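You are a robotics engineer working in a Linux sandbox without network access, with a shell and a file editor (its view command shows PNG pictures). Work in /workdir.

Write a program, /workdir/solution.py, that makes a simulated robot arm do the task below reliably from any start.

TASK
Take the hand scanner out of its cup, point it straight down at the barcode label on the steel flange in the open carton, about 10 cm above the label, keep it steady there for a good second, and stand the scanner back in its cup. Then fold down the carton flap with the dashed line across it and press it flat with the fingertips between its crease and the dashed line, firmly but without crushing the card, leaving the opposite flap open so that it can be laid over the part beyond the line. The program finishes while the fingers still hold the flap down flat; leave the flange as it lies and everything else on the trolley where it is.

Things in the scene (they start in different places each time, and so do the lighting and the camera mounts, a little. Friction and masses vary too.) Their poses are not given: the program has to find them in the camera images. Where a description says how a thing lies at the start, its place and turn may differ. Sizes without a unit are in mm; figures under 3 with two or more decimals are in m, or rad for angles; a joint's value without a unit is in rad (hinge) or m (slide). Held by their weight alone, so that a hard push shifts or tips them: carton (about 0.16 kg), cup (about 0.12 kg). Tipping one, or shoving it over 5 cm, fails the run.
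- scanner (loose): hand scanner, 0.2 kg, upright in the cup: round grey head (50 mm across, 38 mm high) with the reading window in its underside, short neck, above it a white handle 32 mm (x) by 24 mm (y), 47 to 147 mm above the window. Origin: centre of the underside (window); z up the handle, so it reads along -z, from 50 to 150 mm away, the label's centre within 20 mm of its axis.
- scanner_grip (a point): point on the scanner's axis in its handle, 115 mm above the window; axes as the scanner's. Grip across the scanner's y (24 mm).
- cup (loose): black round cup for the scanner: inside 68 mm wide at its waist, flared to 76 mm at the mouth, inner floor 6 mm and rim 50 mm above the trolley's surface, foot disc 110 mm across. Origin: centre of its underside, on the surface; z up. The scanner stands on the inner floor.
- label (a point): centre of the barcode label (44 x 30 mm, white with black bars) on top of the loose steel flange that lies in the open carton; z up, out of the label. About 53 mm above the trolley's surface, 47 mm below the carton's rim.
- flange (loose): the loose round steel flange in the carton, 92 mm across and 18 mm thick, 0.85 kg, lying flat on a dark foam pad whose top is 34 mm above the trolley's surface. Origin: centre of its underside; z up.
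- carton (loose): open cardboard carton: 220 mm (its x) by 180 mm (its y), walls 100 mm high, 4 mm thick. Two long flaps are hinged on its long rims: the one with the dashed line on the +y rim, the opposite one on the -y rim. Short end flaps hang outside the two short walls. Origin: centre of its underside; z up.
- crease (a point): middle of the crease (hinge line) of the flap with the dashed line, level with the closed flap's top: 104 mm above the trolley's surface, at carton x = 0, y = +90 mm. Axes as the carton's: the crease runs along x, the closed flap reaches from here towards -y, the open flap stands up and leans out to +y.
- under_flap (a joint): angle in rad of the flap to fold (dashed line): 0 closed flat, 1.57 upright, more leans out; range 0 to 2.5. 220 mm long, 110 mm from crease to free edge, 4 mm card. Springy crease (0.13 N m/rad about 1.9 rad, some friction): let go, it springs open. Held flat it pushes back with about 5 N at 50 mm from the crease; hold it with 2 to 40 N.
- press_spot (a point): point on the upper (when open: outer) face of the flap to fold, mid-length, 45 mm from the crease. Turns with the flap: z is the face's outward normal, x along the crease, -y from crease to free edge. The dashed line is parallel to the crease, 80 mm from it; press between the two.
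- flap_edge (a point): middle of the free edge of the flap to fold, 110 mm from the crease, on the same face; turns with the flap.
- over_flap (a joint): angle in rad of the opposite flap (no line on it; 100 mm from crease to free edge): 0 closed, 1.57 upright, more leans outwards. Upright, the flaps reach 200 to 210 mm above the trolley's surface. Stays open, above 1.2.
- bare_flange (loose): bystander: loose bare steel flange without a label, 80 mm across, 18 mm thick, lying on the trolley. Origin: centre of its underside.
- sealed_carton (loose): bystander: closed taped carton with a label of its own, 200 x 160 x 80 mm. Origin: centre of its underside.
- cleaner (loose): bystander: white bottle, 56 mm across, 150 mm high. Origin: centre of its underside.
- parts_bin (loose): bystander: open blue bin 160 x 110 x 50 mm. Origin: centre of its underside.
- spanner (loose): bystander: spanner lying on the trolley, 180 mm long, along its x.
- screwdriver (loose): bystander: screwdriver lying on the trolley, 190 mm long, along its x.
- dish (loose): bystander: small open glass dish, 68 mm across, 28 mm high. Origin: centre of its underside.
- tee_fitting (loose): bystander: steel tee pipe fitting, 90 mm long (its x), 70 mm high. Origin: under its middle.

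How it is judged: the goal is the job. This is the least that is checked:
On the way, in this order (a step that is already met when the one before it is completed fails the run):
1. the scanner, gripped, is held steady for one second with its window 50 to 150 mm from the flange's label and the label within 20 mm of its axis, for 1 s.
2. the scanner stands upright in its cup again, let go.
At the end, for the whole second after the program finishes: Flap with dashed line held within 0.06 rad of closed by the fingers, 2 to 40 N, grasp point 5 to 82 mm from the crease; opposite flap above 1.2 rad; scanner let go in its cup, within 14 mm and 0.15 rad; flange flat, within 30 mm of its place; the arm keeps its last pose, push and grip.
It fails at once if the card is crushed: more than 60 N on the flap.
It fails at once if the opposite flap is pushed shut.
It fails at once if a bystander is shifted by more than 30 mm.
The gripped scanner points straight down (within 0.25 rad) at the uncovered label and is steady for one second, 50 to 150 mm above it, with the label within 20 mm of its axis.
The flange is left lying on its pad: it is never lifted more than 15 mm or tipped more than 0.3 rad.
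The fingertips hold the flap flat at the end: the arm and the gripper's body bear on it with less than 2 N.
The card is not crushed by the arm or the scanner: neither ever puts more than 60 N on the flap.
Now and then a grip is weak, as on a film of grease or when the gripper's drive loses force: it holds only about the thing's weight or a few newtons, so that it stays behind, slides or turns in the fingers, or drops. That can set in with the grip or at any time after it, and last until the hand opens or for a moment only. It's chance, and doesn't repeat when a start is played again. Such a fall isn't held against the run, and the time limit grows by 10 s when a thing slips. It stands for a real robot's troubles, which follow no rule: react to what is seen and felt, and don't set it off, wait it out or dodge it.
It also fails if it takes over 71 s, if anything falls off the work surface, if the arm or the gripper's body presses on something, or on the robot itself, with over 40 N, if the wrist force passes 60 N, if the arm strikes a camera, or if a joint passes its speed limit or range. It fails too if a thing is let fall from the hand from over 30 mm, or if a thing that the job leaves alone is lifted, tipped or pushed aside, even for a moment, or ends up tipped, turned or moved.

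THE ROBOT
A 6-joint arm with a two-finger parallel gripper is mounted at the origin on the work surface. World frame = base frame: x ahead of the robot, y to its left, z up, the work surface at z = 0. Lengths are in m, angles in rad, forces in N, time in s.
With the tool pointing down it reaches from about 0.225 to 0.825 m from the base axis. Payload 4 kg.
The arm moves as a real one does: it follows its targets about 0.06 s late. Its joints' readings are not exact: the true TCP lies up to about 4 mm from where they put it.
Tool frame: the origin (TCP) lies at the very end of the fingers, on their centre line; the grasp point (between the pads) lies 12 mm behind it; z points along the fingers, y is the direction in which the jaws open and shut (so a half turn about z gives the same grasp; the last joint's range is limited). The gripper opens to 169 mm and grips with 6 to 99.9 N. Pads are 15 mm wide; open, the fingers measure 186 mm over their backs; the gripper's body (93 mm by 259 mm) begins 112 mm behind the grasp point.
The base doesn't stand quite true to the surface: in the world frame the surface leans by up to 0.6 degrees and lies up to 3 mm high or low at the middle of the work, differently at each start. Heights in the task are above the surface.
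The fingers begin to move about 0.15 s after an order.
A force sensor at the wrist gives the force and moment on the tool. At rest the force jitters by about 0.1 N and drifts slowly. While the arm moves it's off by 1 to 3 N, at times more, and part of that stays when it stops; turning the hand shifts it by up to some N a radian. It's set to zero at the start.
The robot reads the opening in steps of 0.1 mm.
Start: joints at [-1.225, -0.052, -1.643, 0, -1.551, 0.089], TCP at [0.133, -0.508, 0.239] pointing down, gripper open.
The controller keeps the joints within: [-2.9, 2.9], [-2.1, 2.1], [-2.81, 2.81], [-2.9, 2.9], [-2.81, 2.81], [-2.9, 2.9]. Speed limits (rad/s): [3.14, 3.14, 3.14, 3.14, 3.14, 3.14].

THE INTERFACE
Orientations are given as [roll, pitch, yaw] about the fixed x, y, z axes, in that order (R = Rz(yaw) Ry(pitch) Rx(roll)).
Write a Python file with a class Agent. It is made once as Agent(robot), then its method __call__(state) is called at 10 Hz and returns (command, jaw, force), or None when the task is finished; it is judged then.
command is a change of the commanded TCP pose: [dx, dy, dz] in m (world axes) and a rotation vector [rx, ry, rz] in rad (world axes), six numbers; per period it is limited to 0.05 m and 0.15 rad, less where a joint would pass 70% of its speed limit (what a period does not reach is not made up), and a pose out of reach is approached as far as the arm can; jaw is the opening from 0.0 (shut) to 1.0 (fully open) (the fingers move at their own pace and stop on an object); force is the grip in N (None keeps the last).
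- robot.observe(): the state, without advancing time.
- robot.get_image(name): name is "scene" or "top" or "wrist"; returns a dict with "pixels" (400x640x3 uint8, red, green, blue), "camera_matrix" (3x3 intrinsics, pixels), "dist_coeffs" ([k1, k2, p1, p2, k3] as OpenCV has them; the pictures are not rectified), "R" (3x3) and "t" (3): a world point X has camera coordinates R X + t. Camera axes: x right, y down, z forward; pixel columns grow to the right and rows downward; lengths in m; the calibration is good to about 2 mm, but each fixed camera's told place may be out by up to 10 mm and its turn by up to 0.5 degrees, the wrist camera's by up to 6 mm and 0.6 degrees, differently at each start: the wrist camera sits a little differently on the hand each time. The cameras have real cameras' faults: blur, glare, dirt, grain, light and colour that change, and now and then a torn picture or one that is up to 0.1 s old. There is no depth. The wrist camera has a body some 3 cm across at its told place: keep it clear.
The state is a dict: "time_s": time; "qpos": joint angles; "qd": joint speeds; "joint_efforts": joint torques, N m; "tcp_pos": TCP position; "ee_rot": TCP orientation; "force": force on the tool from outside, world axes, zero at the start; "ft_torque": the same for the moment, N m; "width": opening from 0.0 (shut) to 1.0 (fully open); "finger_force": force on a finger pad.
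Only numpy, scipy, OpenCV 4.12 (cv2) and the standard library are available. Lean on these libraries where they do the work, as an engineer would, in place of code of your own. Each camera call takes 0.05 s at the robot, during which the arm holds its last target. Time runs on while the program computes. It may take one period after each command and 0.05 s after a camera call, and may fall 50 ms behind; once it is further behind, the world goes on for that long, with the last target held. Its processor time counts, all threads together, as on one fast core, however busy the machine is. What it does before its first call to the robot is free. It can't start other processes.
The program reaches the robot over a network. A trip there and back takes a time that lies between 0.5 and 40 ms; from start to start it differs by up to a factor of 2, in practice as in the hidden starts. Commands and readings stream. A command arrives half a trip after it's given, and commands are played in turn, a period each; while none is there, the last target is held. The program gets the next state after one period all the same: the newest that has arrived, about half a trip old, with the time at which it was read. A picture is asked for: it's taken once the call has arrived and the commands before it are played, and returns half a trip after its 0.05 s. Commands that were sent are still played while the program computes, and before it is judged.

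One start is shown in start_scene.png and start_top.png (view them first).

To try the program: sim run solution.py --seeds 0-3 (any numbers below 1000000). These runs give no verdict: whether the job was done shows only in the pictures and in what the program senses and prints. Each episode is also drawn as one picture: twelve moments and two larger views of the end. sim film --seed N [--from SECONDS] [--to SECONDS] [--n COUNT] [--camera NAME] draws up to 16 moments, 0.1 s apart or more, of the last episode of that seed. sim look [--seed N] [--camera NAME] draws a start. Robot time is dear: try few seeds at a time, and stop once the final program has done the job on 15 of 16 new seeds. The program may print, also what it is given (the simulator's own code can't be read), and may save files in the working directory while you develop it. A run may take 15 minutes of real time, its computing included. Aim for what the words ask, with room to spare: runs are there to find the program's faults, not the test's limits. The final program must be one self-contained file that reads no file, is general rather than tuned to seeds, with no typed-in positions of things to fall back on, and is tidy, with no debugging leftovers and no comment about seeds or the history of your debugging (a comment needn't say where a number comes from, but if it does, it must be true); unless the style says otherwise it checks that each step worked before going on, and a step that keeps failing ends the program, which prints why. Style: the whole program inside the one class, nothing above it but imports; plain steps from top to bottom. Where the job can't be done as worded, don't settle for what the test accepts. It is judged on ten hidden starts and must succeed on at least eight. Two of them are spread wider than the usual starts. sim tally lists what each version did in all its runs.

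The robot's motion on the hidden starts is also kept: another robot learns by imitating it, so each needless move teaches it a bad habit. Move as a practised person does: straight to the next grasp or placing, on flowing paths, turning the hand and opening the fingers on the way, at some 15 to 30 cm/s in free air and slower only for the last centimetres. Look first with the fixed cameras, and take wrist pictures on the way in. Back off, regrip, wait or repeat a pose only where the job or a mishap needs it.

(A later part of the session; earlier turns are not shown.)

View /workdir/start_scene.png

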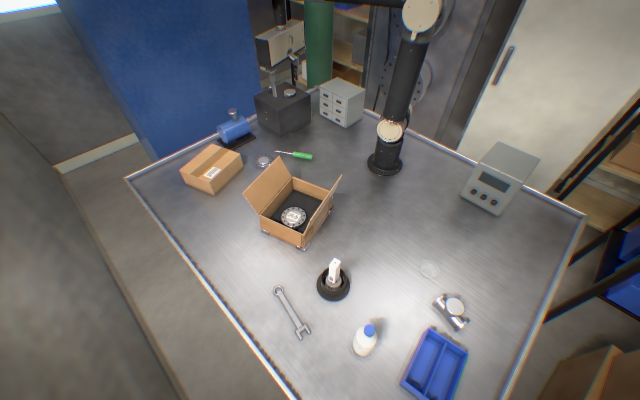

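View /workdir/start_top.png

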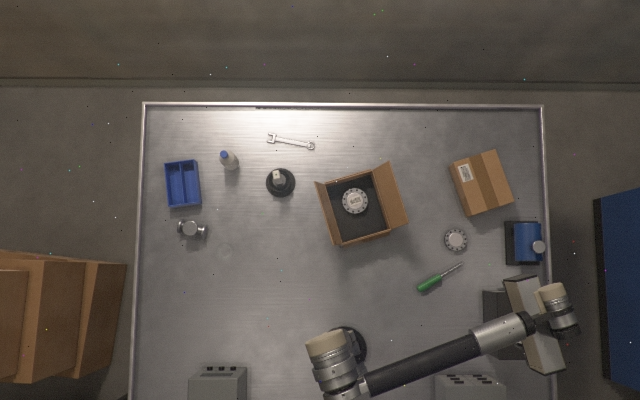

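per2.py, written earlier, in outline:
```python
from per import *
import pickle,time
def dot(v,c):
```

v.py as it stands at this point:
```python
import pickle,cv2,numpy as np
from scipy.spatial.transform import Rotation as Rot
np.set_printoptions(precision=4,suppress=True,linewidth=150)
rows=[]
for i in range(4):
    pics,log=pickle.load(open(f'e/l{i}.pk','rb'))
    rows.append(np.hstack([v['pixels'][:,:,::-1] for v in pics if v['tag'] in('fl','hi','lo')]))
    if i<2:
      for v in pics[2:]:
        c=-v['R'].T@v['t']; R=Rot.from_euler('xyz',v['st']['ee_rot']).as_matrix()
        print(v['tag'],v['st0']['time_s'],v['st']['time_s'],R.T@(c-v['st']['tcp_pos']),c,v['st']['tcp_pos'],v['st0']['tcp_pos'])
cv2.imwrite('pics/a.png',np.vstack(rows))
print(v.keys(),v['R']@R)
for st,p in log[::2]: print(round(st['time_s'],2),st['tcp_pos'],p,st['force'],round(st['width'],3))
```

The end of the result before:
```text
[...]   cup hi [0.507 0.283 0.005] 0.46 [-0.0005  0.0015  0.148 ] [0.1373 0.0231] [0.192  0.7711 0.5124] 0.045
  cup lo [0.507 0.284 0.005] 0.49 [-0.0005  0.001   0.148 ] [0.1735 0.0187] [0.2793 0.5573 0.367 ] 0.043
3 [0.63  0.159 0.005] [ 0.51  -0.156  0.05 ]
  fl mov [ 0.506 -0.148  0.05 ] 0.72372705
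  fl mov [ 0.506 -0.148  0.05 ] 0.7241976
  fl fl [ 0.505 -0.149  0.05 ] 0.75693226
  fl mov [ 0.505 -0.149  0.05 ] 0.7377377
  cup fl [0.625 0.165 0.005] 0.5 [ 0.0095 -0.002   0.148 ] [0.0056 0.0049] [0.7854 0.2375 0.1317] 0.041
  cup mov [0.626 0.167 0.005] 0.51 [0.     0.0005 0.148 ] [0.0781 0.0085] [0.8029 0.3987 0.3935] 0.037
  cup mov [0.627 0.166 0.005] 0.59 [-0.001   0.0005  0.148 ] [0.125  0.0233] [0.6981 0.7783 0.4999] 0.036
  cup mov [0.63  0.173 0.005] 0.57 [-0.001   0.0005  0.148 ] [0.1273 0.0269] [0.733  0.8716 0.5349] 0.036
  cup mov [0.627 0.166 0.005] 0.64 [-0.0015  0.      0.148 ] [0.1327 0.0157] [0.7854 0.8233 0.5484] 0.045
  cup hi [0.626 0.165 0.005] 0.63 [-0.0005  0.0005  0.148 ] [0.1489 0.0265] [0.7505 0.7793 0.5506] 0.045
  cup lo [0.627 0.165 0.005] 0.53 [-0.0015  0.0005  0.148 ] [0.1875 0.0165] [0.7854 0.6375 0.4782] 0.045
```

```bash
cd /workdir; cat > v.py <<'E'
from per2 import *
rows=[]
for i in range(4):
    pics,log=pickle.load(open(f'e/l{i}.pk','rb'))
    cup=disc(pics[0],0.005,0.055,1)[0]
    r=[]
    for v in pics[6:]:
        c,s=disc(v,0.005,0.055,1,cup,0.095,0.001)[:2]
        d=dot(v,c)[0]; a=yaw(v,d)[0]
        im,P=plan(v,0.153,d,0.04,0.00025); im=np.clip(im*(230/np.percentile(im[130:190,130:190],90)),0,255).astype(np.uint8)[:,:,::-1].copy()
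        for q in cv2.boxPoints(((160,160),(96,128),-np.degrees(a))): cv2.circle(im,tuple(map(int,q)),2,(0,0,255),-1)
        r.append(im)
    rows.append(np.hstack(r))
cv2.imwrite('pics/a.png',np.vstack(rows))
E
python3 v.py
```

View /workdir/pics/a.png

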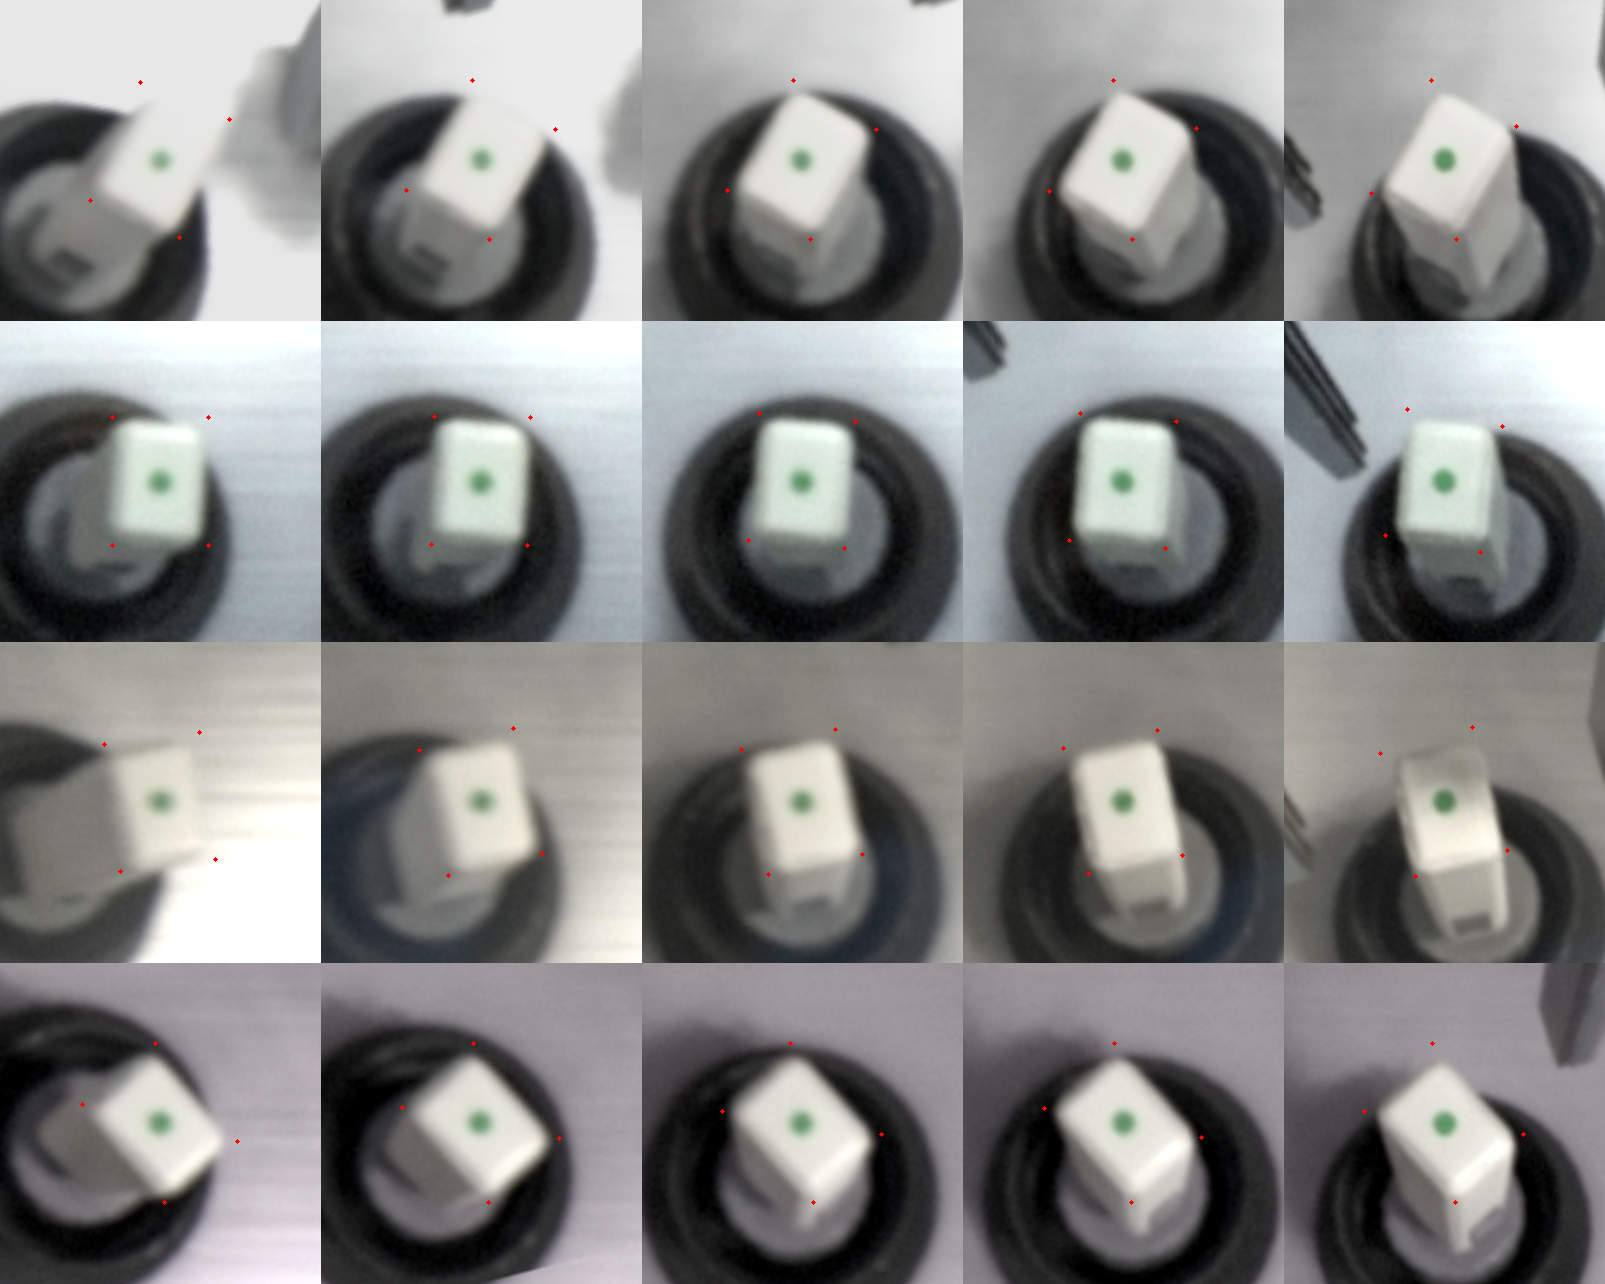

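```bash
cd /workdir; cat > per3.py <<'E'
from per2 import *
from scipy.ndimage import map_coordinates
def yaw(v,c):
    res=0.0005
    im,P=plan(v,0.153,c,0.03,res)
    g=cv2.GaussianBlur(im.astype(np.float32).mean(2),(0,0),1.2)
    G=np.dstack(np.gradient(g)); G/=np.linalg.norm(G,axis=2,keepdims=True)+0.02*g[45:75,45:75].mean()
    A=np.radians(np.arange(-90,90))
    s=np.zeros(len(A))
    for k,(d,h) in enumerate([(.0148,.007),(.011,.011)]*2):
        n=np.c_[np.cos(A+k*np.pi/2),np.sin(A+k*np.pi/2)][:,None]
        t=n[...,::-1]*[-1,1]
        q=(d*n+np.linspace(-h,h,15)[:,None]*t+0.03)/res
        S=cv2.remap(G,q[...,::-1].astype(np.float32),None,1)
        s+=(np.abs((S*n).sum(2).mean(1))-np.abs((S*t).sum(2)).mean(1))/4
    i=s.argmax(); s2=s.copy(); s2[np.abs((np.arange(180)-i+90)%180-90)<25]=0
    return A[i],s[i],s2.max()
def quads(p):
    x,y,a,t1,t2=p
    Q=[]
    for s,L,t in((1,.11,t1),(-1,.10,t2)):
        b=[(s*.086,.034),(s*.086,.1),(s*.092,.102),(s*(.09-L*np.cos(t)),.102+L*np.sin(t))]
        for (y0,z0),(y1,z1) in zip(b,b[1:]): Q.append([(-.11,y0,z0),(.11,y0,z0),(.11,y1,z1),(-.11,y1,z1)])
        Q.append([(-.11,s*.09,0),(.11,s*.09,0),(.11,s*.09,.1),(-.11,s*.09,.1)] if 0 else Q[-1])
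        b=[(s*.106,.034),(s*.106,.1),(s*.114,.1),(s*.122,.03)]
        for (x0,z0),(x1,z1) in zip(b,b[1:]): Q.append([(x0,-.088,z0),(x0,.088,z0),(x1,.088,z1),(x1,-.088,z1)])
    return np.array(Q)@Rot.from_euler('z',a).as_matrix().T+[x,y,0]
def cardmap(v):
    f=cv2.GaussianBlur(v['pixels'].astype(np.float32),(0,0),0.6)+12
    return (f[...,0]-f[...,2])/(f[...,0]+f[...,2])
def carton(v,fl):
    u=project(v,fl).round().astype(int); H=64; Z=2
    b=cv2.getRectSubPix(cardmap(v),(2*H+1,2*H+1),tuple(map(float,u)))
    b=cv2.resize(b,None,fx=Z,fy=Z)
    lo,hi=np.percentile(b,[40,92])
    w=np.clip((b-(lo+hi)/2)/(hi-lo)*3,-1,1)
    def mask(p):
        m=np.zeros(w.shape,np.uint8)
        for q in np.round(((project(v,quads(p))-u+H+.5)*Z-.5)*16).astype(np.int32): cv2.fillConvexPoly(m,q,1,8,4)
        return m
    best=[]
    for a in np.radians(np.arange(-90,90,10)):
        m=mask([fl[0],fl[1],a,1.9,1.9])[32:-32,32:-32].astype(np.float32)
        r=cv2.matchTemplate(w,m,cv2.TM_CCORR); _,s,_,l=cv2.minMaxLoc(r)
        best.append((s,a,l))
    s,a,l=max(best)
    J=(project(v,fl+np.eye(3)[:2]*.01)-project(v,fl)).T/.01
    d=np.linalg.solve(J,(np.array(l)-32)/Z)
    out=[]
    for a0 in (a,a+np.pi):
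        p0=np.r_[fl[:2]+d,a0,1.9,1.9]
        r=minimize(lambda p:-cv2.mean(w,mask(p))[0]*mask(p).sum(),p0,method='Nelder-Mead',options=dict(initial_simplex=np.vstack([p0,p0+np.diag([.01,.01,.08,.2,.2])]),maxfev=200,xatol=2e-3,fatol=2))
        out.append((r.fun,r.x,r.nfev,cv2.mean(w,mask(r.x))[0]))
    return out,w
if __name__=='__main__':
  np.set_printoptions(precision=3,suppress=True,linewidth=170)
  for i in range(4):
    pics,log=pickle.load(open(f'e/l{i}.pk','rb'))
    cup=disc(pics[0],0.005,0.055,1)[0]
    print(*[np.array(yaw(v,dot(v,disc(v,0.005,0.055,1,cup,0.095,0.001)[0])[0])) for v in pics[6:]])
  ims=[]
  for i in range(18):
    d=pickle.load(open(f'd/s{i}.pk','rb')); v=d['top']
    fl=disc(v,0.05,0.046,-1)[0]; t=time.time()
    o,w=carton(v,fl); print(i,*o[0],'|',*o[1],round(time.time()-t,2))
    u=project(v,fl).round().astype(int)-50
    im=cv2.resize(v['pixels'][u[1]:u[1]+100,u[0]:u[0]+100,::-1],None,fx=3,fy=3,interpolation=2)
    cv2.polylines(im,list(np.round(((project(v,quads(o[0][1]))-u+.5)*3-.5)).astype(np.int32)[[2,9,4,11]]),True,(0,255,0))
    ims.append(im)
  cv2.imwrite('pics/a.png',np.vstack([np.hstack(ims[k:k+6]) for k in (0,6,12)]))
E
python3 per3.py
```

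View /workdir/pics/a.png

```text
[-0.506  0.359  0.117] [-0.524  0.54   0.176] [-0.524  0.711  0.194] [-0.524  0.688  0.146] [-0.489  0.49   0.189]
[-0.035  0.568  0.167] [-0.07   0.719  0.192] [-0.087  0.701  0.243] [-0.087  0.711  0.199] [-0.07   0.529  0.196]
[0.244 0.081 0.059] [0.227 0.583 0.168] [0.227 0.624 0.179] [0.209 0.648 0.168] [0.209 0.383 0.049]
[0.716 0.668 0.138] [0.733 0.758 0.207] [0.733 0.689 0.194] [0.716 0.689 0.166] [0.733 0.437 0.179]
Traceback (most recent call last):
  File "/workdir/per3.py", line 65, in <module>
    o,w=carton(v,fl); print(i,*o[0],'|',*o[1],round(time.time()-t,2))
        ~~~~~~^^^^^^
  File "/workdir/per3.py", line 44, in carton
    r=cv2.matchTemplate(w,m,cv2.TM_CCORR); _,s,_,l=cv2.minMaxLoc(r)
cv2.error: OpenCV(4.12.0) /io/opencv/modules/imgproc/src/templmatch.cpp:1168: error: (-215:Assertion failed) (depth == CV_8U || depth == CV_32F) && type == _templ.type() && _img.dims() <= 2 in function 'matchTemplate'
```

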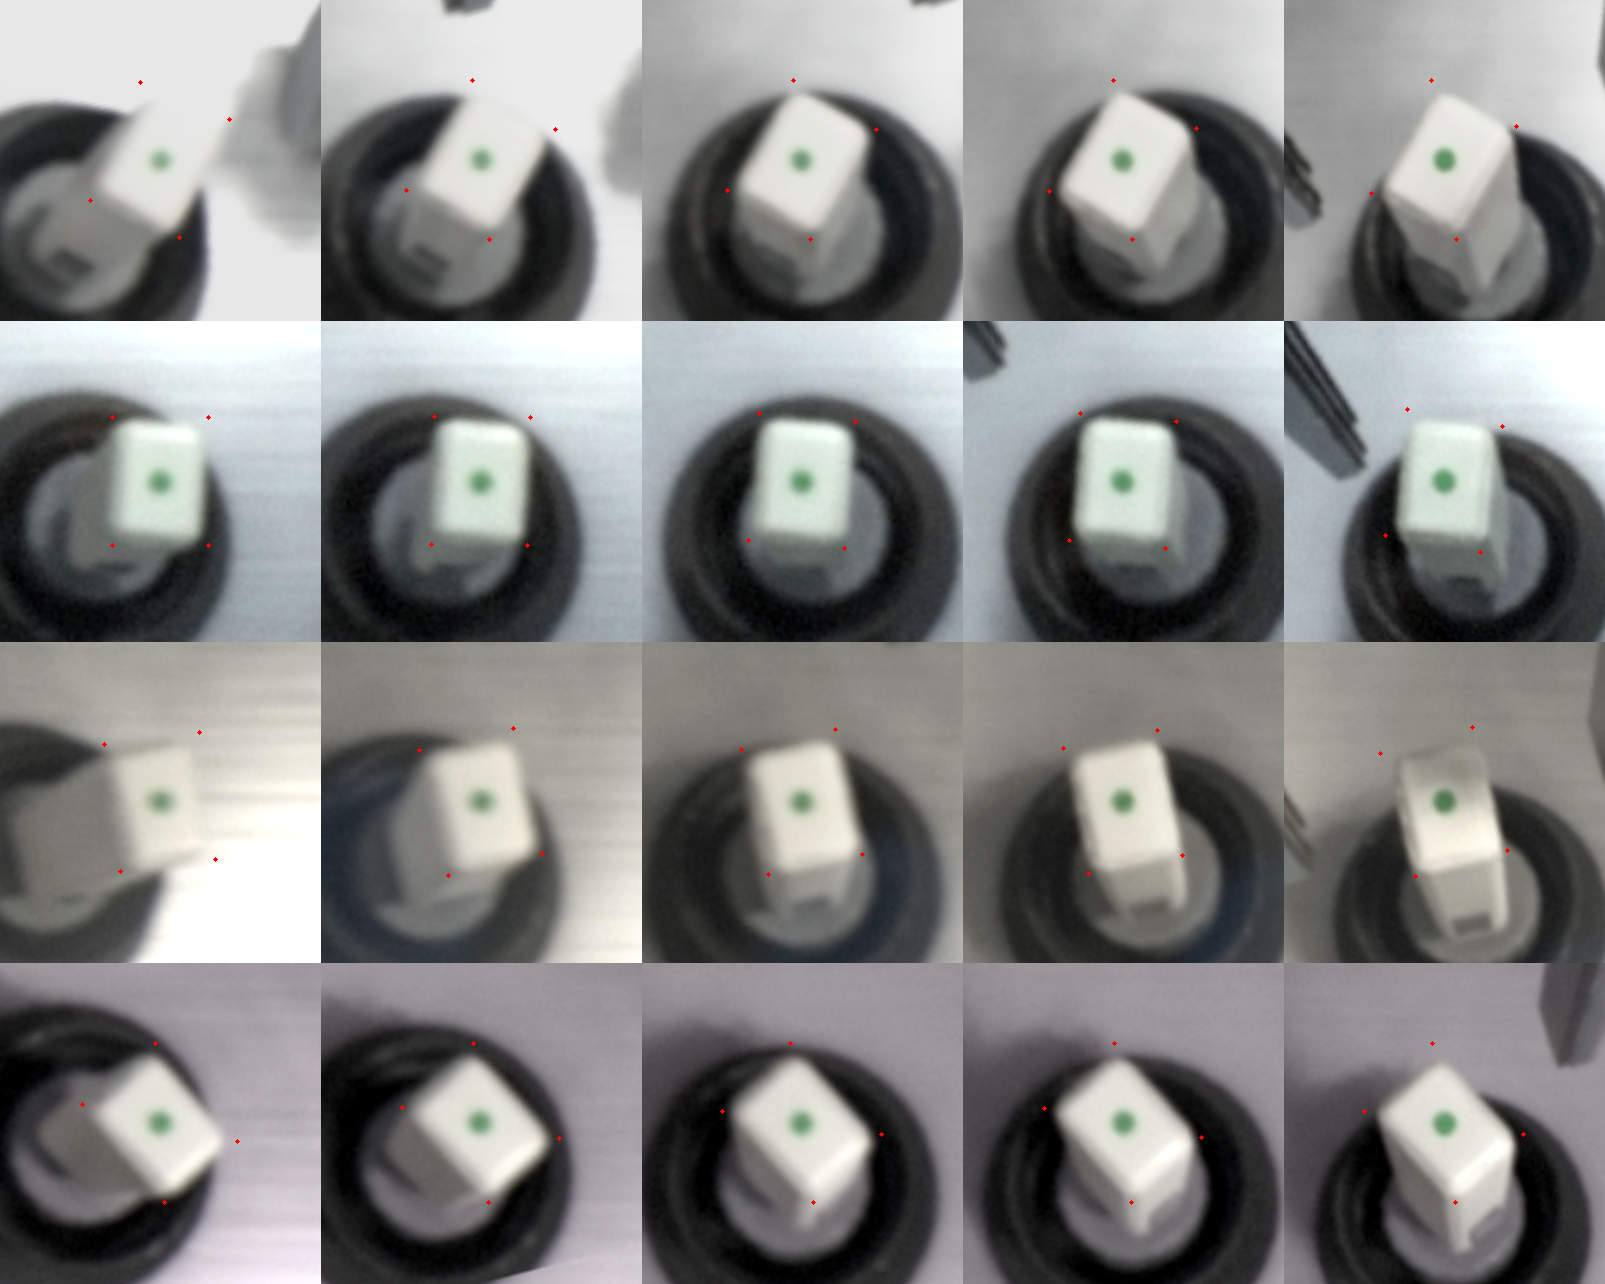

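```bash
cd /workdir; sed -i 's|w=np.clip((b-(lo+hi)/2)/(hi-lo)\*3,-1,1)|w=np.clip((b-(lo+hi)/2)/(hi-lo)*3,-1,1).astype(np.float32)|' per3.py; python3 per3.py | tail -18
```

View /workdir/pics/a.png

```text
0 -7647.664187058923 [ 0.628 -0.041  0.324  1.708  1.921] 159 0.8957207996086816 | -7709.5991549955215 [ 0.628 -0.043  3.459  1.853  1.728] 133 0.9009698673595328 0.31
1 -9264.040969087131 [ 0.546 -0.046 -0.344  2.093  1.963] 121 0.7740029216381595 | -9320.900583742974 [ 0.547 -0.044  2.794  1.932  2.136] 124 0.7799916806479475 0.36
2 -11557.286661229637 [ 0.477 -0.231 -0.282  2.147  2.051] 140 0.8880656724473365 | -11598.943338619505 [ 0.477 -0.231  2.851  1.981  2.201] 134 0.8916776859332338 0.36
3 -8886.034602721222 [ 0.492 -0.159  0.055  1.825  1.999] 140 0.8934279713172353 | -8880.387365408911 [ 0.492 -0.159  3.195  1.936  1.848] 108 0.8889276642050963 0.37
4 -12241.694631025659 [ 0.552 -0.192 -0.305  2.156  2.12 ] 151 0.9045141592305054 | -12223.932520086877 [ 0.552 -0.194  2.832  2.032  2.26 ] 126 0.8927139794118802 0.33
5 -8759.33109540958 [ 0.651 -0.08  -0.156  1.851  1.941] 100 0.8587579505303509 | -8765.791552706854 [ 0.651 -0.079  2.985  1.907  1.877] 98 0.8538663113877707 0.23
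6 -6662.094541207188 [ 0.625 -0.147 -0.085  1.489  1.84 ] 128 0.8220748446701861 | -6789.947934852153 [ 0.625 -0.154  3.058  1.734  1.731] 196 0.8773676101372467 0.28
7 -12073.627381406026 [ 0.625 -0.178 -0.191  2.218  1.987] 122 0.896467729537127 | -12105.707207007566 [ 0.625 -0.177  2.949  1.956  2.279] 112 0.8953263225358751 0.32
8 -8757.89932101706 [ 0.511 -0.066  0.197  1.815  1.959] 124 0.9298120098754707 | -8736.98595367439 [ 0.51  -0.067  3.339  1.894  1.833] 108 0.9363397228243907 0.26
9 -8843.285553949303 [ 0.622 -0.112  0.189  1.825  2.045] 110 0.8604929020092734 | -8857.336825890816 [ 0.622 -0.112  3.334  1.971  1.85 ] 116 0.8558640280114809 0.24
10 -8649.019288509531 [ 0.611 -0.174 -0.246  1.75   2.061] 114 0.8703853565975175 | -8619.429856682988 [ 0.611 -0.174  2.894  2.009  1.76 ] 133 0.8639300247251667 0.24
11 -8757.322729205145 [ 0.555 -0.156 -0.334  2.053  1.891] 126 0.7873874059706119 | -8740.582635187166 [ 0.555 -0.156  2.808  1.861  2.114] 106 0.7793653709484767 0.33
12 -10033.154060273017 [ 0.549  0.044 -0.231  1.874  2.158] 126 0.867394662425263 | -9937.766130414842 [0.548 0.042 2.908 2.065 1.941] 116 0.8619798881442312 0.35
13 -7882.211574094952 [ 0.512 -0.042 -0.166  1.909  1.794] 115 0.8808908777486536 | -7872.029369493772 [ 0.511 -0.043  2.973  1.758  1.959] 141 0.8784766621463868 0.27
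14 -8351.365232013632 [ 0.532 -0.086  0.254  1.828  1.964] 115 0.8636365286467044 | -8351.640965245024 [ 0.531 -0.085  3.395  1.909  1.844] 128 0.8619714072912606 0.23
15 -7534.402425890788 [ 0.598 -0.11  -0.321  1.875  1.763] 120 0.8469427187377235 | -7489.574188528582 [ 0.599 -0.111  2.813  1.74   1.91 ] 126 0.8355169777474991 0.23
16 -8301.233883326364 [ 0.438 -0.028 -0.104  2.057  1.721] 97 0.8777872352042259 | -8298.39909866867 [ 0.438 -0.028  3.039  1.698  2.12 ] 115 0.8780445559907597 0.29
17 -9876.107468022266 [ 0.535 -0.115 -0.092  1.966  1.98 ] 118 0.8795179862874937 | -9880.381532295607 [ 0.535 -0.115  3.044  1.93   1.998] 127 0.8808399333418567 0.25
```

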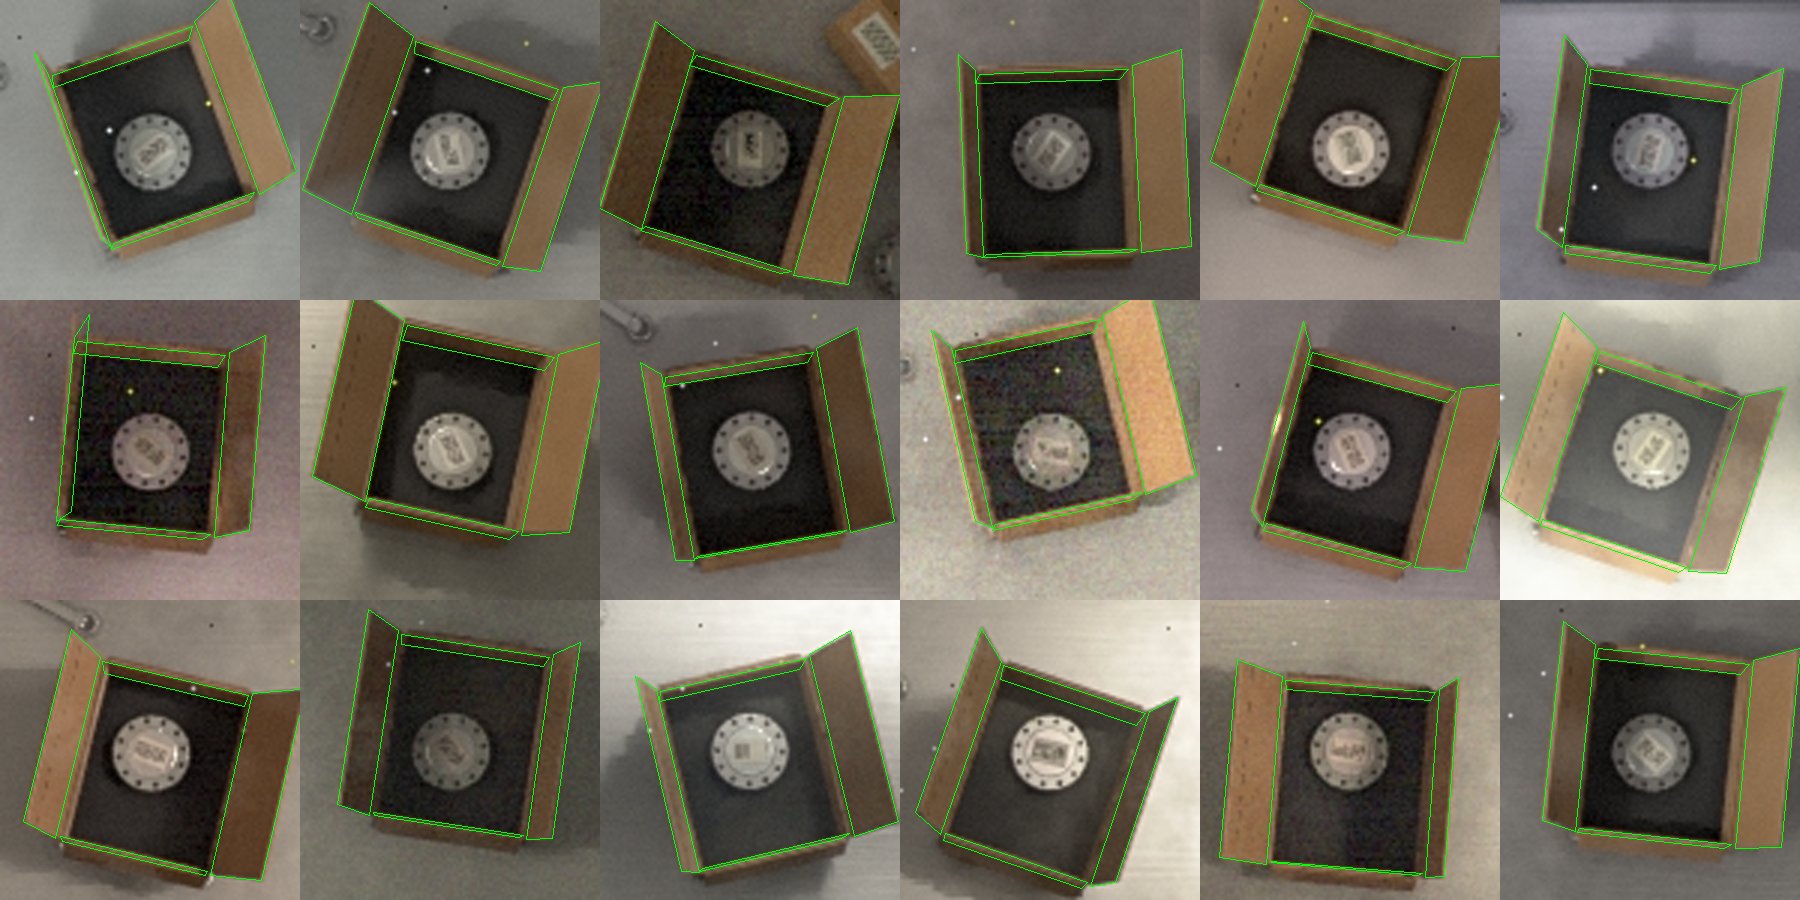

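```bash
cd /workdir; cat > solution.py <<'E'
import cv2
import numpy as np
from scipy.optimize import minimize
from scipy.spatial.transform import Rotation


class Agent:
    """Scan the flange's label, put the scanner back, fold the dashed flap and hold it flat."""

    DT = 0.1
    UP = np.array([0.0, 0.0, 1.0])
    STROKE = 0.169
    HANDLE_TOP = 0.153
    GRIP_Z = 0.109
    LABEL_Z = 0.053
    CREASE_Z = 0.104
    SCAN_Z = 0.256
    CARRY_Z = 0.35

    class Failure(Exception):
        pass

    def __init__(self, robot):
        cv2.setNumThreads(1)
        self.robot = robot
        self.jaw, self.grip = 1.0, 50.0
        self.speed = 0.0
        self.steps = self.job()

    def __call__(self, state):
        self.state = state
        try:
            return next(self.steps, None)
        except self.Failure as why:
            print(f"Stopped at {state['time_s']:.1f} s: {why}")
            return None

    def job(self):
        self.pos = np.array(self.state["tcp_pos"])
        self.rot = Rotation.from_euler("xyz", self.state["ee_rot"])
        top = self.robot.get_image("top")
        cup, s1 = self.find_disc(top, [0.45, 0, 0.005], 0.055, 1, 0.6, 0.004)
        label, s2 = self.find_disc(top, [0.45, 0, 0.05], 0.046, -1, 0.6, 0.004)
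        cup, s1 = self.find_disc(top, cup, 0.055, 1, 0.07, 0.001)
        label, s2 = self.find_disc(top, label, 0.046, -1, 0.06, 0.001)
        carton, fit = self.find_carton(top, label)
        print(cup, s1, label, s2, carton, fit)
        self.jaw = 0.06 / self.STROKE
        at = lambda p, z: np.r_[p[:2], z]
        yaw = np.arctan2(cup[1], cup[0]) * 0.5
        cup0 = cup
        dot = cup
        for near in (0.11, 0.02):
            yield from self.move([at(dot, 0.265), at(dot, 0.17), at(dot, self.GRIP_Z)], self.down(yaw), [0.3, 0.18, 0.1],
                                 until=lambda: np.linalg.norm(self.pos[:2] - dot[:2]) < near, turn=(0, 0.8 if near > 0.1 else 1.5))
            v = self.robot.get_image("wrist")
            c, s = self.find_disc(v, cup, 0.055, 1, 0.09, 0.001)
            d, s2 = self.find_dot(v, at(c, self.HANDLE_TOP), 0.02)
            a, s3 = self.handle_yaw(v, d)
            print('look', c, s, d, s2, a, s3)
            if s > 0.3 and s2 > 0.04:
                cup, dot, yaw = c, d, a
        yield from self.move([at(dot, 0.18), at(dot, self.GRIP_Z)], self.down(yaw), [0.18, 0.12], turn=(0, 1))
        self.jaw = 0.0
        for _ in range(15):
            yield self.step()
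            if self.state["finger_force"] > 30:
                break
        yield self.step()
        v = self.robot.get_image("wrist")
        d, s = self.find_dot(v, dot, 0.02)
        print('grip', self.state['width'] * self.STROKE, d - self.pos, s)
        off = d - self.pos
        label0 = label
        label = label + cup - cup0
        yield from self.move([at(dot, self.CARRY_Z), at(label - off, self.CARRY_Z), at(label - off, self.SCAN_Z)], None, [0.25, 0.3, 0.18],
                             until=lambda: np.linalg.norm(self.pos[:2] - label[:2]) < 0.10)
        v = self.robot.get_image("wrist")
        l, s = self.find_disc(v, at(label, 0.05), 0.046, -1, 0.08, 0.001)
        print('label', l, l - label, s)
        if s > 0.4:
            label = l
        carton[:2] += (label - label0)[:2]
        yield from self.move([at(label - off, self.CARRY_Z), at(label - off, self.SCAN_Z)], None, [0.25, 0.18])
        for k in range(14):
            yield self.step()
            if k in (2, 12):
                v = self.robot.get_image("wrist")
                l, s = self.find_disc(v, at(label, 0.05), 0.046, -1, 0.08, 0.001)
                d, s2 = self.find_dot(v, self.pos + off, 0.02)
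                print('hold', l - label, s, d - self.pos - off, s2)
        yield from self.move([at(label - off, self.CARRY_Z), at(cup - off, self.CARRY_Z), at(cup - off, self.GRIP_Z + 0.06), at(cup - off, self.GRIP_Z + 0.01)], None, [0.2, 0.3, 0.22, 0.1], end=0.03)
        f0 = self.state["force"][2]
        while self.state["force"][2] - f0 < 4 and self.pos[2] > self.GRIP_Z - 0.004:
            yield self.step(-0.002 * self.UP)
        print('placed', self.pos, self.state['force'], f0)
        self.speed = 0
        self.jaw = 0.06 / self.STROKE
        while self.state["width"] * self.STROKE < 0.04:
            yield self.step()
        yield from self.move([at(self.pos, 0.2)], None, [0.2], end=0.15, until=lambda: self.pos[2] > 0.16)
        x, y, a, lean, _ = carton
        out = np.array([-np.sin(a), np.cos(a), 0])
        crease = np.array([x, y, self.CREASE_Z]) + 0.09 * out
        rot = min((self.down(a + s * np.pi / 2) for s in (1, -1)), key=lambda r: (r * self.rot.inv()).magnitude())
        r = 0.057
        start = crease + (0.025 - 0.11 * np.cos(lean) + 0.0075) * out + r * self.UP
        arc = [crease + (0.0075 - r * np.cos(t)) * out + r * np.sin(t) * self.UP for t in np.linspace(np.pi / 2, 0.2, 12)]
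        yield from self.move([at(self.pos, 0.21), start + 0.03 * out + 0.01 * self.UP, start], rot, [0.2, 0.25, 0.15], end=0.1, turn=(0.7, 2), until=lambda: self.pos[2] > 0.18)
        self.jaw = 0.01 / self.STROKE
        yield from self.move([at(self.pos, 0.2), start + 0.02 * out, start], rot, [0.2, 0.25, 0.15], end=0.1, turn=(0, 2))
        f0 = self.state["force"][2]
        yield from self.move(arc, None, [0.1] * 12, end=0.02)
        while self.state["force"][2] - f0 < 12 and self.pos[2] > self.CREASE_Z - 0.012:
            yield self.step(-0.0007 * self.UP)
        for _ in range(5):
            yield self.step()
        print('pressed', self.pos, self.state['force'], f0)

    # ---- motion

    @staticmethod
    def down(yaw):
        return Rotation.from_euler("xyz", [np.pi, 0, yaw])

    def step(self, shift=(0, 0, 0), turn=(0, 0, 0)):
        self.pos = self.pos + shift
        self.rot = Rotation.from_rotvec(turn) * self.rot
        self.speed = np.linalg.norm(shift) / self.DT
        return np.r_[shift, turn], self.jaw, self.grip

    def move(self, points, rot, speeds, end=0.0, turn=(0, 1), until=lambda: False, accel=0.7, corner=0.08):
        points = np.array([self.pos, *points])
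        legs = np.diff(points, axis=0)
        lengths = np.linalg.norm(legs, axis=1) + 1e-9
        marks = np.r_[0, np.cumsum(lengths)]
        s = np.linspace(0, marks[-1], int(marks[-1] / 0.002) + 3)
        path = np.column_stack([np.interp(s, marks, c) for c in points.T])
        for i in range(1, len(legs)):
            r = min(corner, lengths[i - 1] / (1 if i == 1 else 2), lengths[i] / (1 if i == len(legs) - 1 else 2))
            if i == 1:
                r = min(r, 0.7 * lengths[0])
            bend = legs[i] / lengths[i] - legs[i - 1] / lengths[i - 1]
            path += np.outer(np.maximum(r - abs(s - marks[i]), 0) ** 2 / (4 * r), bend)
        ds = np.linalg.norm(np.diff(path, axis=0), axis=1) + 1e-9
        heading = np.diff(path, axis=0) / ds[:, None]
        curvature = np.r_[0, np.linalg.norm(np.diff(heading, axis=0), axis=1) / ds[1:], 0]
        spin = np.zeros(3) if rot is None else (rot * self.rot.inv()).as_rotvec()
        s0, s1 = np.interp(turn, range(len(marks)), marks)
        share = np.clip((s - s0) / (s1 - s0), 0, 1)
        v = np.array(speeds)[np.clip(np.searchsorted(marks, s) - 1, 0, len(legs) - 1)]
        v = np.minimum(v, np.sqrt(accel / (curvature + 1e-6)))
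        v = np.minimum(v, 1.3 / (np.linalg.norm(spin) * np.gradient(share, s) + 1e-6))
        v[0], v[-1] = min(self.speed, v[0]), end
        for i in range(1, len(v)):
            v[i] = min(v[i], np.sqrt(v[i - 1] ** 2 + 2 * accel * ds[i - 1]))
        for i in range(len(v) - 2, -1, -1):
            v[i] = min(v[i], np.sqrt(v[i + 1] ** 2 + 2 * accel * ds[i]))
        times = np.r_[0, np.cumsum(2 * ds / (v[1:] + v[:-1] + 1e-9))]
        done = 0.0
        for t in np.linspace(0, times[-1], max(1, round(times[-1] / self.DT)) + 1)[1:]:
            if until():
                return
            part = np.interp(t, times, share)
            yield self.step([np.interp(t, times, c) for c in path.T] - self.pos, spin * (part - done))
            done = part

    # ---- vision

    @staticmethod
    def project(view, points):
        cam = np.asarray(points) @ view["R"].T + view["t"]
        xy = cam[..., :2] / np.maximum(cam[..., 2:], 1e-3)
        r2 = np.minimum((xy ** 2).sum(-1, keepdims=True), 4)
        k, matrix = view["dist_coeffs"], view["camera_matrix"]
        return xy * (1 + k[0] * r2 + k[1] * r2 ** 2) * matrix.diagonal()[:2] + matrix[:2, 2]

    def sample(self, view, points):
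        pixels = self.project(view, points).astype(np.float32)
        return cv2.remap(view["pixels"], pixels, None, cv2.INTER_LINEAR, borderMode=cv2.BORDER_REPLICATE).astype(np.float32)

    def plan_view(self, view, centre, half, res):
        n = round(half / res)
        a, b = np.mgrid[-n:n + 1, -n:n + 1] * res
        points = np.dstack([a, b, 0 * a]) + centre
        return self.sample(view, points), points

    def find_disc(self, view, centre, radius, sign, half, res):
        image, points = self.plan_view(view, centre, half, res)
        ga, gb = np.gradient(cv2.GaussianBlur(np.log(image.mean(2) + 10), (0, 0), 1))
        norm = np.hypot(ga, gb) + 0.08
        n = int(radius / res) + 4
        a, b = np.mgrid[-n:n + 1, -n:n + 1] * res
        r = np.hypot(a, b) + 1e-9
        ring = np.exp(-((r - radius) / res) ** 2)
        ring *= sign / ring.sum() / r
        score = cv2.filter2D(ga / norm, -1, ring * a) + cv2.filter2D(gb / norm, -1, ring * b)
        best = np.unravel_index(score.argmax(), score.shape)
        return points[best], score[best]

    def find_dot(self, view, centre, half):
        image, points = self.plan_view(view, centre, half, 0.0005)
        log = np.log(image + 10)
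        blob = cv2.GaussianBlur(log, (0, 0), 3) - cv2.GaussianBlur(log, (0, 0), 8)
        score = np.minimum(blob @ [-0.75, 1, -0.25], -blob[..., 0])
        best = np.unravel_index(score.argmax(), score.shape)
        return points[best], score[best]

    def handle_yaw(self, view, dot):
        res, half = 0.0005, 0.03
        grey = cv2.GaussianBlur(self.plan_view(view, dot, half, res)[0].mean(2), (0, 0), 1.2)
        edges = np.dstack(np.gradient(grey))
        edges /= np.linalg.norm(edges, axis=2, keepdims=True) + 0.02 * grey[45:75, 45:75].mean()
        yaws = np.radians(np.arange(-90, 90))
        score = np.zeros(len(yaws))
        for side, (distance, reach) in enumerate([(0.0148, 0.007), (0.011, 0.011)] * 2):
            normal = np.c_[np.cos(yaws + side * np.pi / 2), np.sin(yaws + side * np.pi / 2)][:, None]
            along = normal[..., ::-1] * [-1, 1]
            at = (distance * normal + np.linspace(-reach, reach, 15)[:, None] * along + half) / res
            found = cv2.remap(edges, at[..., ::-1].astype(np.float32), None, cv2.INTER_LINEAR)
            score += (abs((found * normal).sum(2).mean(1)) - abs((found * along).sum(2)).mean(1)) / 4
        return yaws[score.argmax()], score.max()

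    @staticmethod
    def carton_faces(carton):
        x, y, yaw, *leans = carton
        faces = []
        for side, lean in zip((1, -1), leans):
            long = [(0.086, 0.034), (0.086, 0.1), (0.092, 0.102), (0.09 - 0.105 * np.cos(lean), 0.102 + 0.105 * np.sin(lean))]
            short = [(0.106, 0.034), (0.106, 0.1), (0.114, 0.1), (0.122, 0.03)]
            for (d0, z0), (d1, z1) in zip(long, long[1:]):
                faces.append([(-0.11, side * d0, z0), (0.11, side * d0, z0), (0.11, side * d1, z1), (-0.11, side * d1, z1)])
            for (d0, z0), (d1, z1) in zip(short, short[1:]):
                faces.append([(side * d0, -0.088, z0), (side * d0, 0.088, z0), (side * d1, 0.088, z1), (side * d1, -0.088, z1)])
        return np.array(faces) @ Rotation.from_euler("z", yaw).as_matrix().T + [x, y, 0]

    def find_carton(self, view, label):
        middle, half, zoom, slack = self.project(view, label), 64, 2, 32
        patch = cv2.getRectSubPix(view["pixels"], (2 * half + 1,) * 2, tuple(middle), patchType=cv2.CV_32F)
        patch = cv2.resize(cv2.GaussianBlur(patch, (0, 0), 0.6), None, fx=zoom, fy=zoom) + 12
        brown = (patch[..., 0] - patch[..., 2]) / (patch[..., 0] + patch[..., 2])
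        low, high = np.percentile(brown, [40, 92])
        card = np.clip(3 * (brown - (low + high) / 2) / (high - low), -1, 1).astype(np.float32)

        def draw(carton):
            mask = np.zeros(card.shape, np.uint8)
            corners = (self.project(view, self.carton_faces(carton)) - middle + half + 0.5) * zoom - 0.5
            for face in np.round(corners * 16).astype(np.int32):
                cv2.fillConvexPoly(mask, face, 1, cv2.LINE_8, 4)
            return mask.astype(np.float32)

        tries = []
        for yaw in np.radians(np.arange(-90, 90, 10)):
            shape = draw([*label[:2], yaw, 1.9, 1.9])[slack:-slack, slack:-slack]
            _, score, _, place = cv2.minMaxLoc(cv2.matchTemplate(card, shape, cv2.TM_CCORR))
            tries.append((score, yaw, place))
        _, yaw, place = max(tries)
        scale = (self.project(view, label + 0.01 * np.eye(3)[:2]) - middle).T / 0.01
        guess = np.r_[label[:2] + np.linalg.solve(scale, (np.array(place) - slack) / zoom), yaw, 1.9, 1.9]
        simplex = np.vstack([guess, guess + np.diag([0.01, 0.01, 0.08, 0.2, 0.2])])
        best = minimize(lambda c: -np.vdot(card, draw(c)), guess, method="Nelder-Mead",
                        bounds=[(None, None)] * 3 + [(1.6, 2.5)] * 2,
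                        options=dict(initial_simplex=simplex, maxfev=200, xatol=2e-3, fatol=2))
        return best.x, -best.fun / draw(best.x).sum()
E
cat > wrap.txt <<'E'


import pickle as _pk, os as _os
np.set_printoptions(precision=4, suppress=True, linewidth=170)
_Base = Agent
class _Rob:
    def __init__(s, r, a): s.r, s.a = r, a
    def observe(s): return s.r.observe()
    def get_image(s, n):
        v = s.r.get_image(n); s.a._pics.append(dict(v, name=n, st=s.a.state, pos=getattr(s.a, 'pos', None))); return v
class Agent(_Base):
    def __init__(s, r):
        s._pics, s._log = [], []
        super().__init__(_Rob(r, s))
    def __call__(s, st):
        try:
            a = super().__call__(st)
        except Exception:
            import traceback; print(traceback.format_exc()); a = None
        s._log.append((st, s.pos.copy(), s.jaw))
        if a is None or st['time_s'] > 69:
            _pk.dump((s._pics, s._log), open('e/%d.pk' % _os.getpid(), 'wb')); print('LOG', _os.getpid()); return None
        return a
E
cat > go.sh <<'E'
#!/bin/bash
# go.sh seeds [extra wrapper]
cat solution.py wrap.txt $2 > dev.py
sim run dev.py --seeds $1 > out.txt; grep -v -e '^    LOG' -e 'printed:' out.txt
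awk '/^seed [0-9]+:/{s=$2+0} /LOG/{system("mv e/"$2".pk e/r"s".pk")}' out.txt
E
chmod +x go.sh; ./go.sh 0-3
```

```text
seed 0: ran (22.15 s, 0.27 s of it while the program computed)
  peaks (forces smoothed over 0.04 s; joint_speed as a share of its limit): {'wrist_N': 13.99, 'joint_speed': 0.51}
    [0.472 0.388 0.005] 0.44744694 [ 0.553 -0.039  0.05 ] 0.6577054 [ 0.5468 -0.0443 -0.3469  2.1007  1.9548] 0.7792757486269495
    look [0.461 0.382 0.005] 0.59593695 [0.464  0.3795 0.153 ] 0.08476340770721436 -0.5235987755982988 0.4755080433869793
    look [0.461 0.382 0.005] 0.60236585 [0.4625 0.379  0.153 ] 0.07594060897827148 -0.5061454830783556 0.647225565077263
    grip 0.023757753726046844 [-0.003  -0.0025  0.044 ] 0.15795934200286865
    label [ 0.542 -0.042  0.05 ] [0.    0.003 0.   ] 0.64329004
    hold [0.001 0.001 0.   ] 0.49435943 [ 0.     0.001 -0.   ] 0.18561923503875732
    hold [0.001 0.001 0.   ] 0.49369705 [ 0.  0. -0.] 0.1865215301513672
    placed [0.464  0.3845 0.105 ] [-1.6338  0.7852  9.7917] -2.8645322016608494
    pressed [ 0.55   -0.0081  0.1027] [-2.1334 -2.4779 13.8418] -0.5106080035903441
seed 1: ran (21.21 s, 0.14 s of it while the program computed)
  peaks (forces smoothed over 0.04 s; joint_speed as a share of its limit): {'wrist_N': 14.83, 'joint_speed': 0.32}
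    [0.583 0.294 0.005] 0.54375136 [ 0.616 -0.043  0.05 ] 0.65814793 [ 0.6283 -0.0426  0.326   1.7247  1.8807] 0.8965250698405308
    look [0.589 0.277 0.005] 0.47643867 [0.59  0.279 0.153] 0.12761306762695312 -0.06981317007977318 0.6117182509957655
    look [0.589 0.276 0.005] 0.59819496 [0.59   0.2785 0.153 ] 0.11913454532623291 -0.06981317007977318 0.6715451734023201
    grip 0.023757753726046844 [0.0015 0.003  0.044 ] 0.15767443180084229
    label [ 0.619 -0.062  0.05 ] [-0.003 -0.001  0.   ] 0.7158658
    hold [0.001 0.001 0.   ] 0.52035016 [-0.0005 -0.0005 -0.    ] 0.2402251958847046
    hold [0.001 0.001 0.   ] 0.51861554 [-0.0005  0.     -0.    ] 0.24035096168518066
    placed [0.5875 0.273  0.105 ] [-2.1377 -0.7236 10.6668] -2.936466937250557
    pressed [ 0.618  -0.0221  0.0971] [ 0.6734 -3.0615 13.6431] 0.2637297476838875
seed 2: ran (23.44 s, 0.17 s of it while the program computed)
  peaks (forces smoothed over 0.04 s; joint_speed as a share of its limit): {'wrist_N': 15.56, 'joint_speed': 0.39}
    [0.523 0.294 0.005] 0.62730646 [ 0.499 -0.248  0.05 ] 0.6759218 [ 0.4767 -0.2325 -0.2819  2.1864  1.9901] 0.9016805665266646
    look [0.508 0.283 0.005] 0.4900552 [0.5075 0.285  0.153 ] 0.07908117771148682 0.17453292519943295 0.25967172903672575
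    look [0.507 0.283 0.005] 0.5572505 [0.506  0.2845 0.153 ] 0.11634504795074463 0.20943951023931956 0.6403869942927146
    grip 0.023757753726046844 [ 0.001 -0.004  0.044] 0.2584191560745239
    label [ 0.481 -0.256  0.05 ] [-0.002  0.003  0.   ] 0.6867746
    hold [0.    0.001 0.   ] 0.5319698 [ 0.     0.002 -0.   ] 0.2438293695449829
    hold [0.001 0.001 0.   ] 0.53364325 [ 0.      0.0015 -0.    ] 0.2421128749847412
    placed [0.506 0.287 0.105] [-3.3666  0.0524 11.0263] -3.0620370996695487
    pressed [ 0.4702 -0.2005  0.0978] [-1.5381 -2.2268 13.1278] -0.6755098546061866
seed 3: ran (21.12 s, 0.16 s of it while the program computed)
  peaks (forces smoothed over 0.04 s; joint_speed as a share of its limit): {'wrist_N': 15.71, 'joint_speed': 0.39}
    [0.628 0.158 0.005] 0.5664786 [ 0.509 -0.157  0.05 ] 0.65148085 [ 0.4919 -0.1596  0.0556  1.8403  1.9647] 0.891157981676933
    look [0.627 0.166 0.005] 0.5663016 [0.627 0.167 0.153] 0.1145089864730835 0.7853981633974483 0.30085522883753424
    look [0.626 0.165 0.005] 0.640556 [0.6255 0.1655 0.153 ] 0.1283414363861084 0.7330382858376184 0.6606124777770082
    grip 0.023757753726046844 [0.    0.001 0.044] 0.2701280117034912
    label [ 0.505 -0.149  0.05 ] [-0.002  0.001  0.   ] 0.28787985
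    hold [-0.002  0.     0.   ] 0.56149036 [ 0.  0. -0.] 0.29231011867523193
    hold [-0.002  0.     0.   ] 0.5611619 [ 0.      0.0005 -0.    ] 0.2935190200805664
    placed [0.626 0.164 0.105] [-0.2932  0.088   8.9359] -2.5271727249896108
    pressed [ 0.4876 -0.1111  0.0971] [-1.5261 -2.1557 15.4047] -0.4164271014894683
seed 0 drawn, picture: /workdir/pics/film_26_0.png
seed 1 drawn, picture: /workdir/pics/film_26_1.png
seed 2 drawn, picture: /workdir/pics/film_26_2.png
seed 3 drawn, picture: /workdir/pics/film_26_3.png
4 run
```

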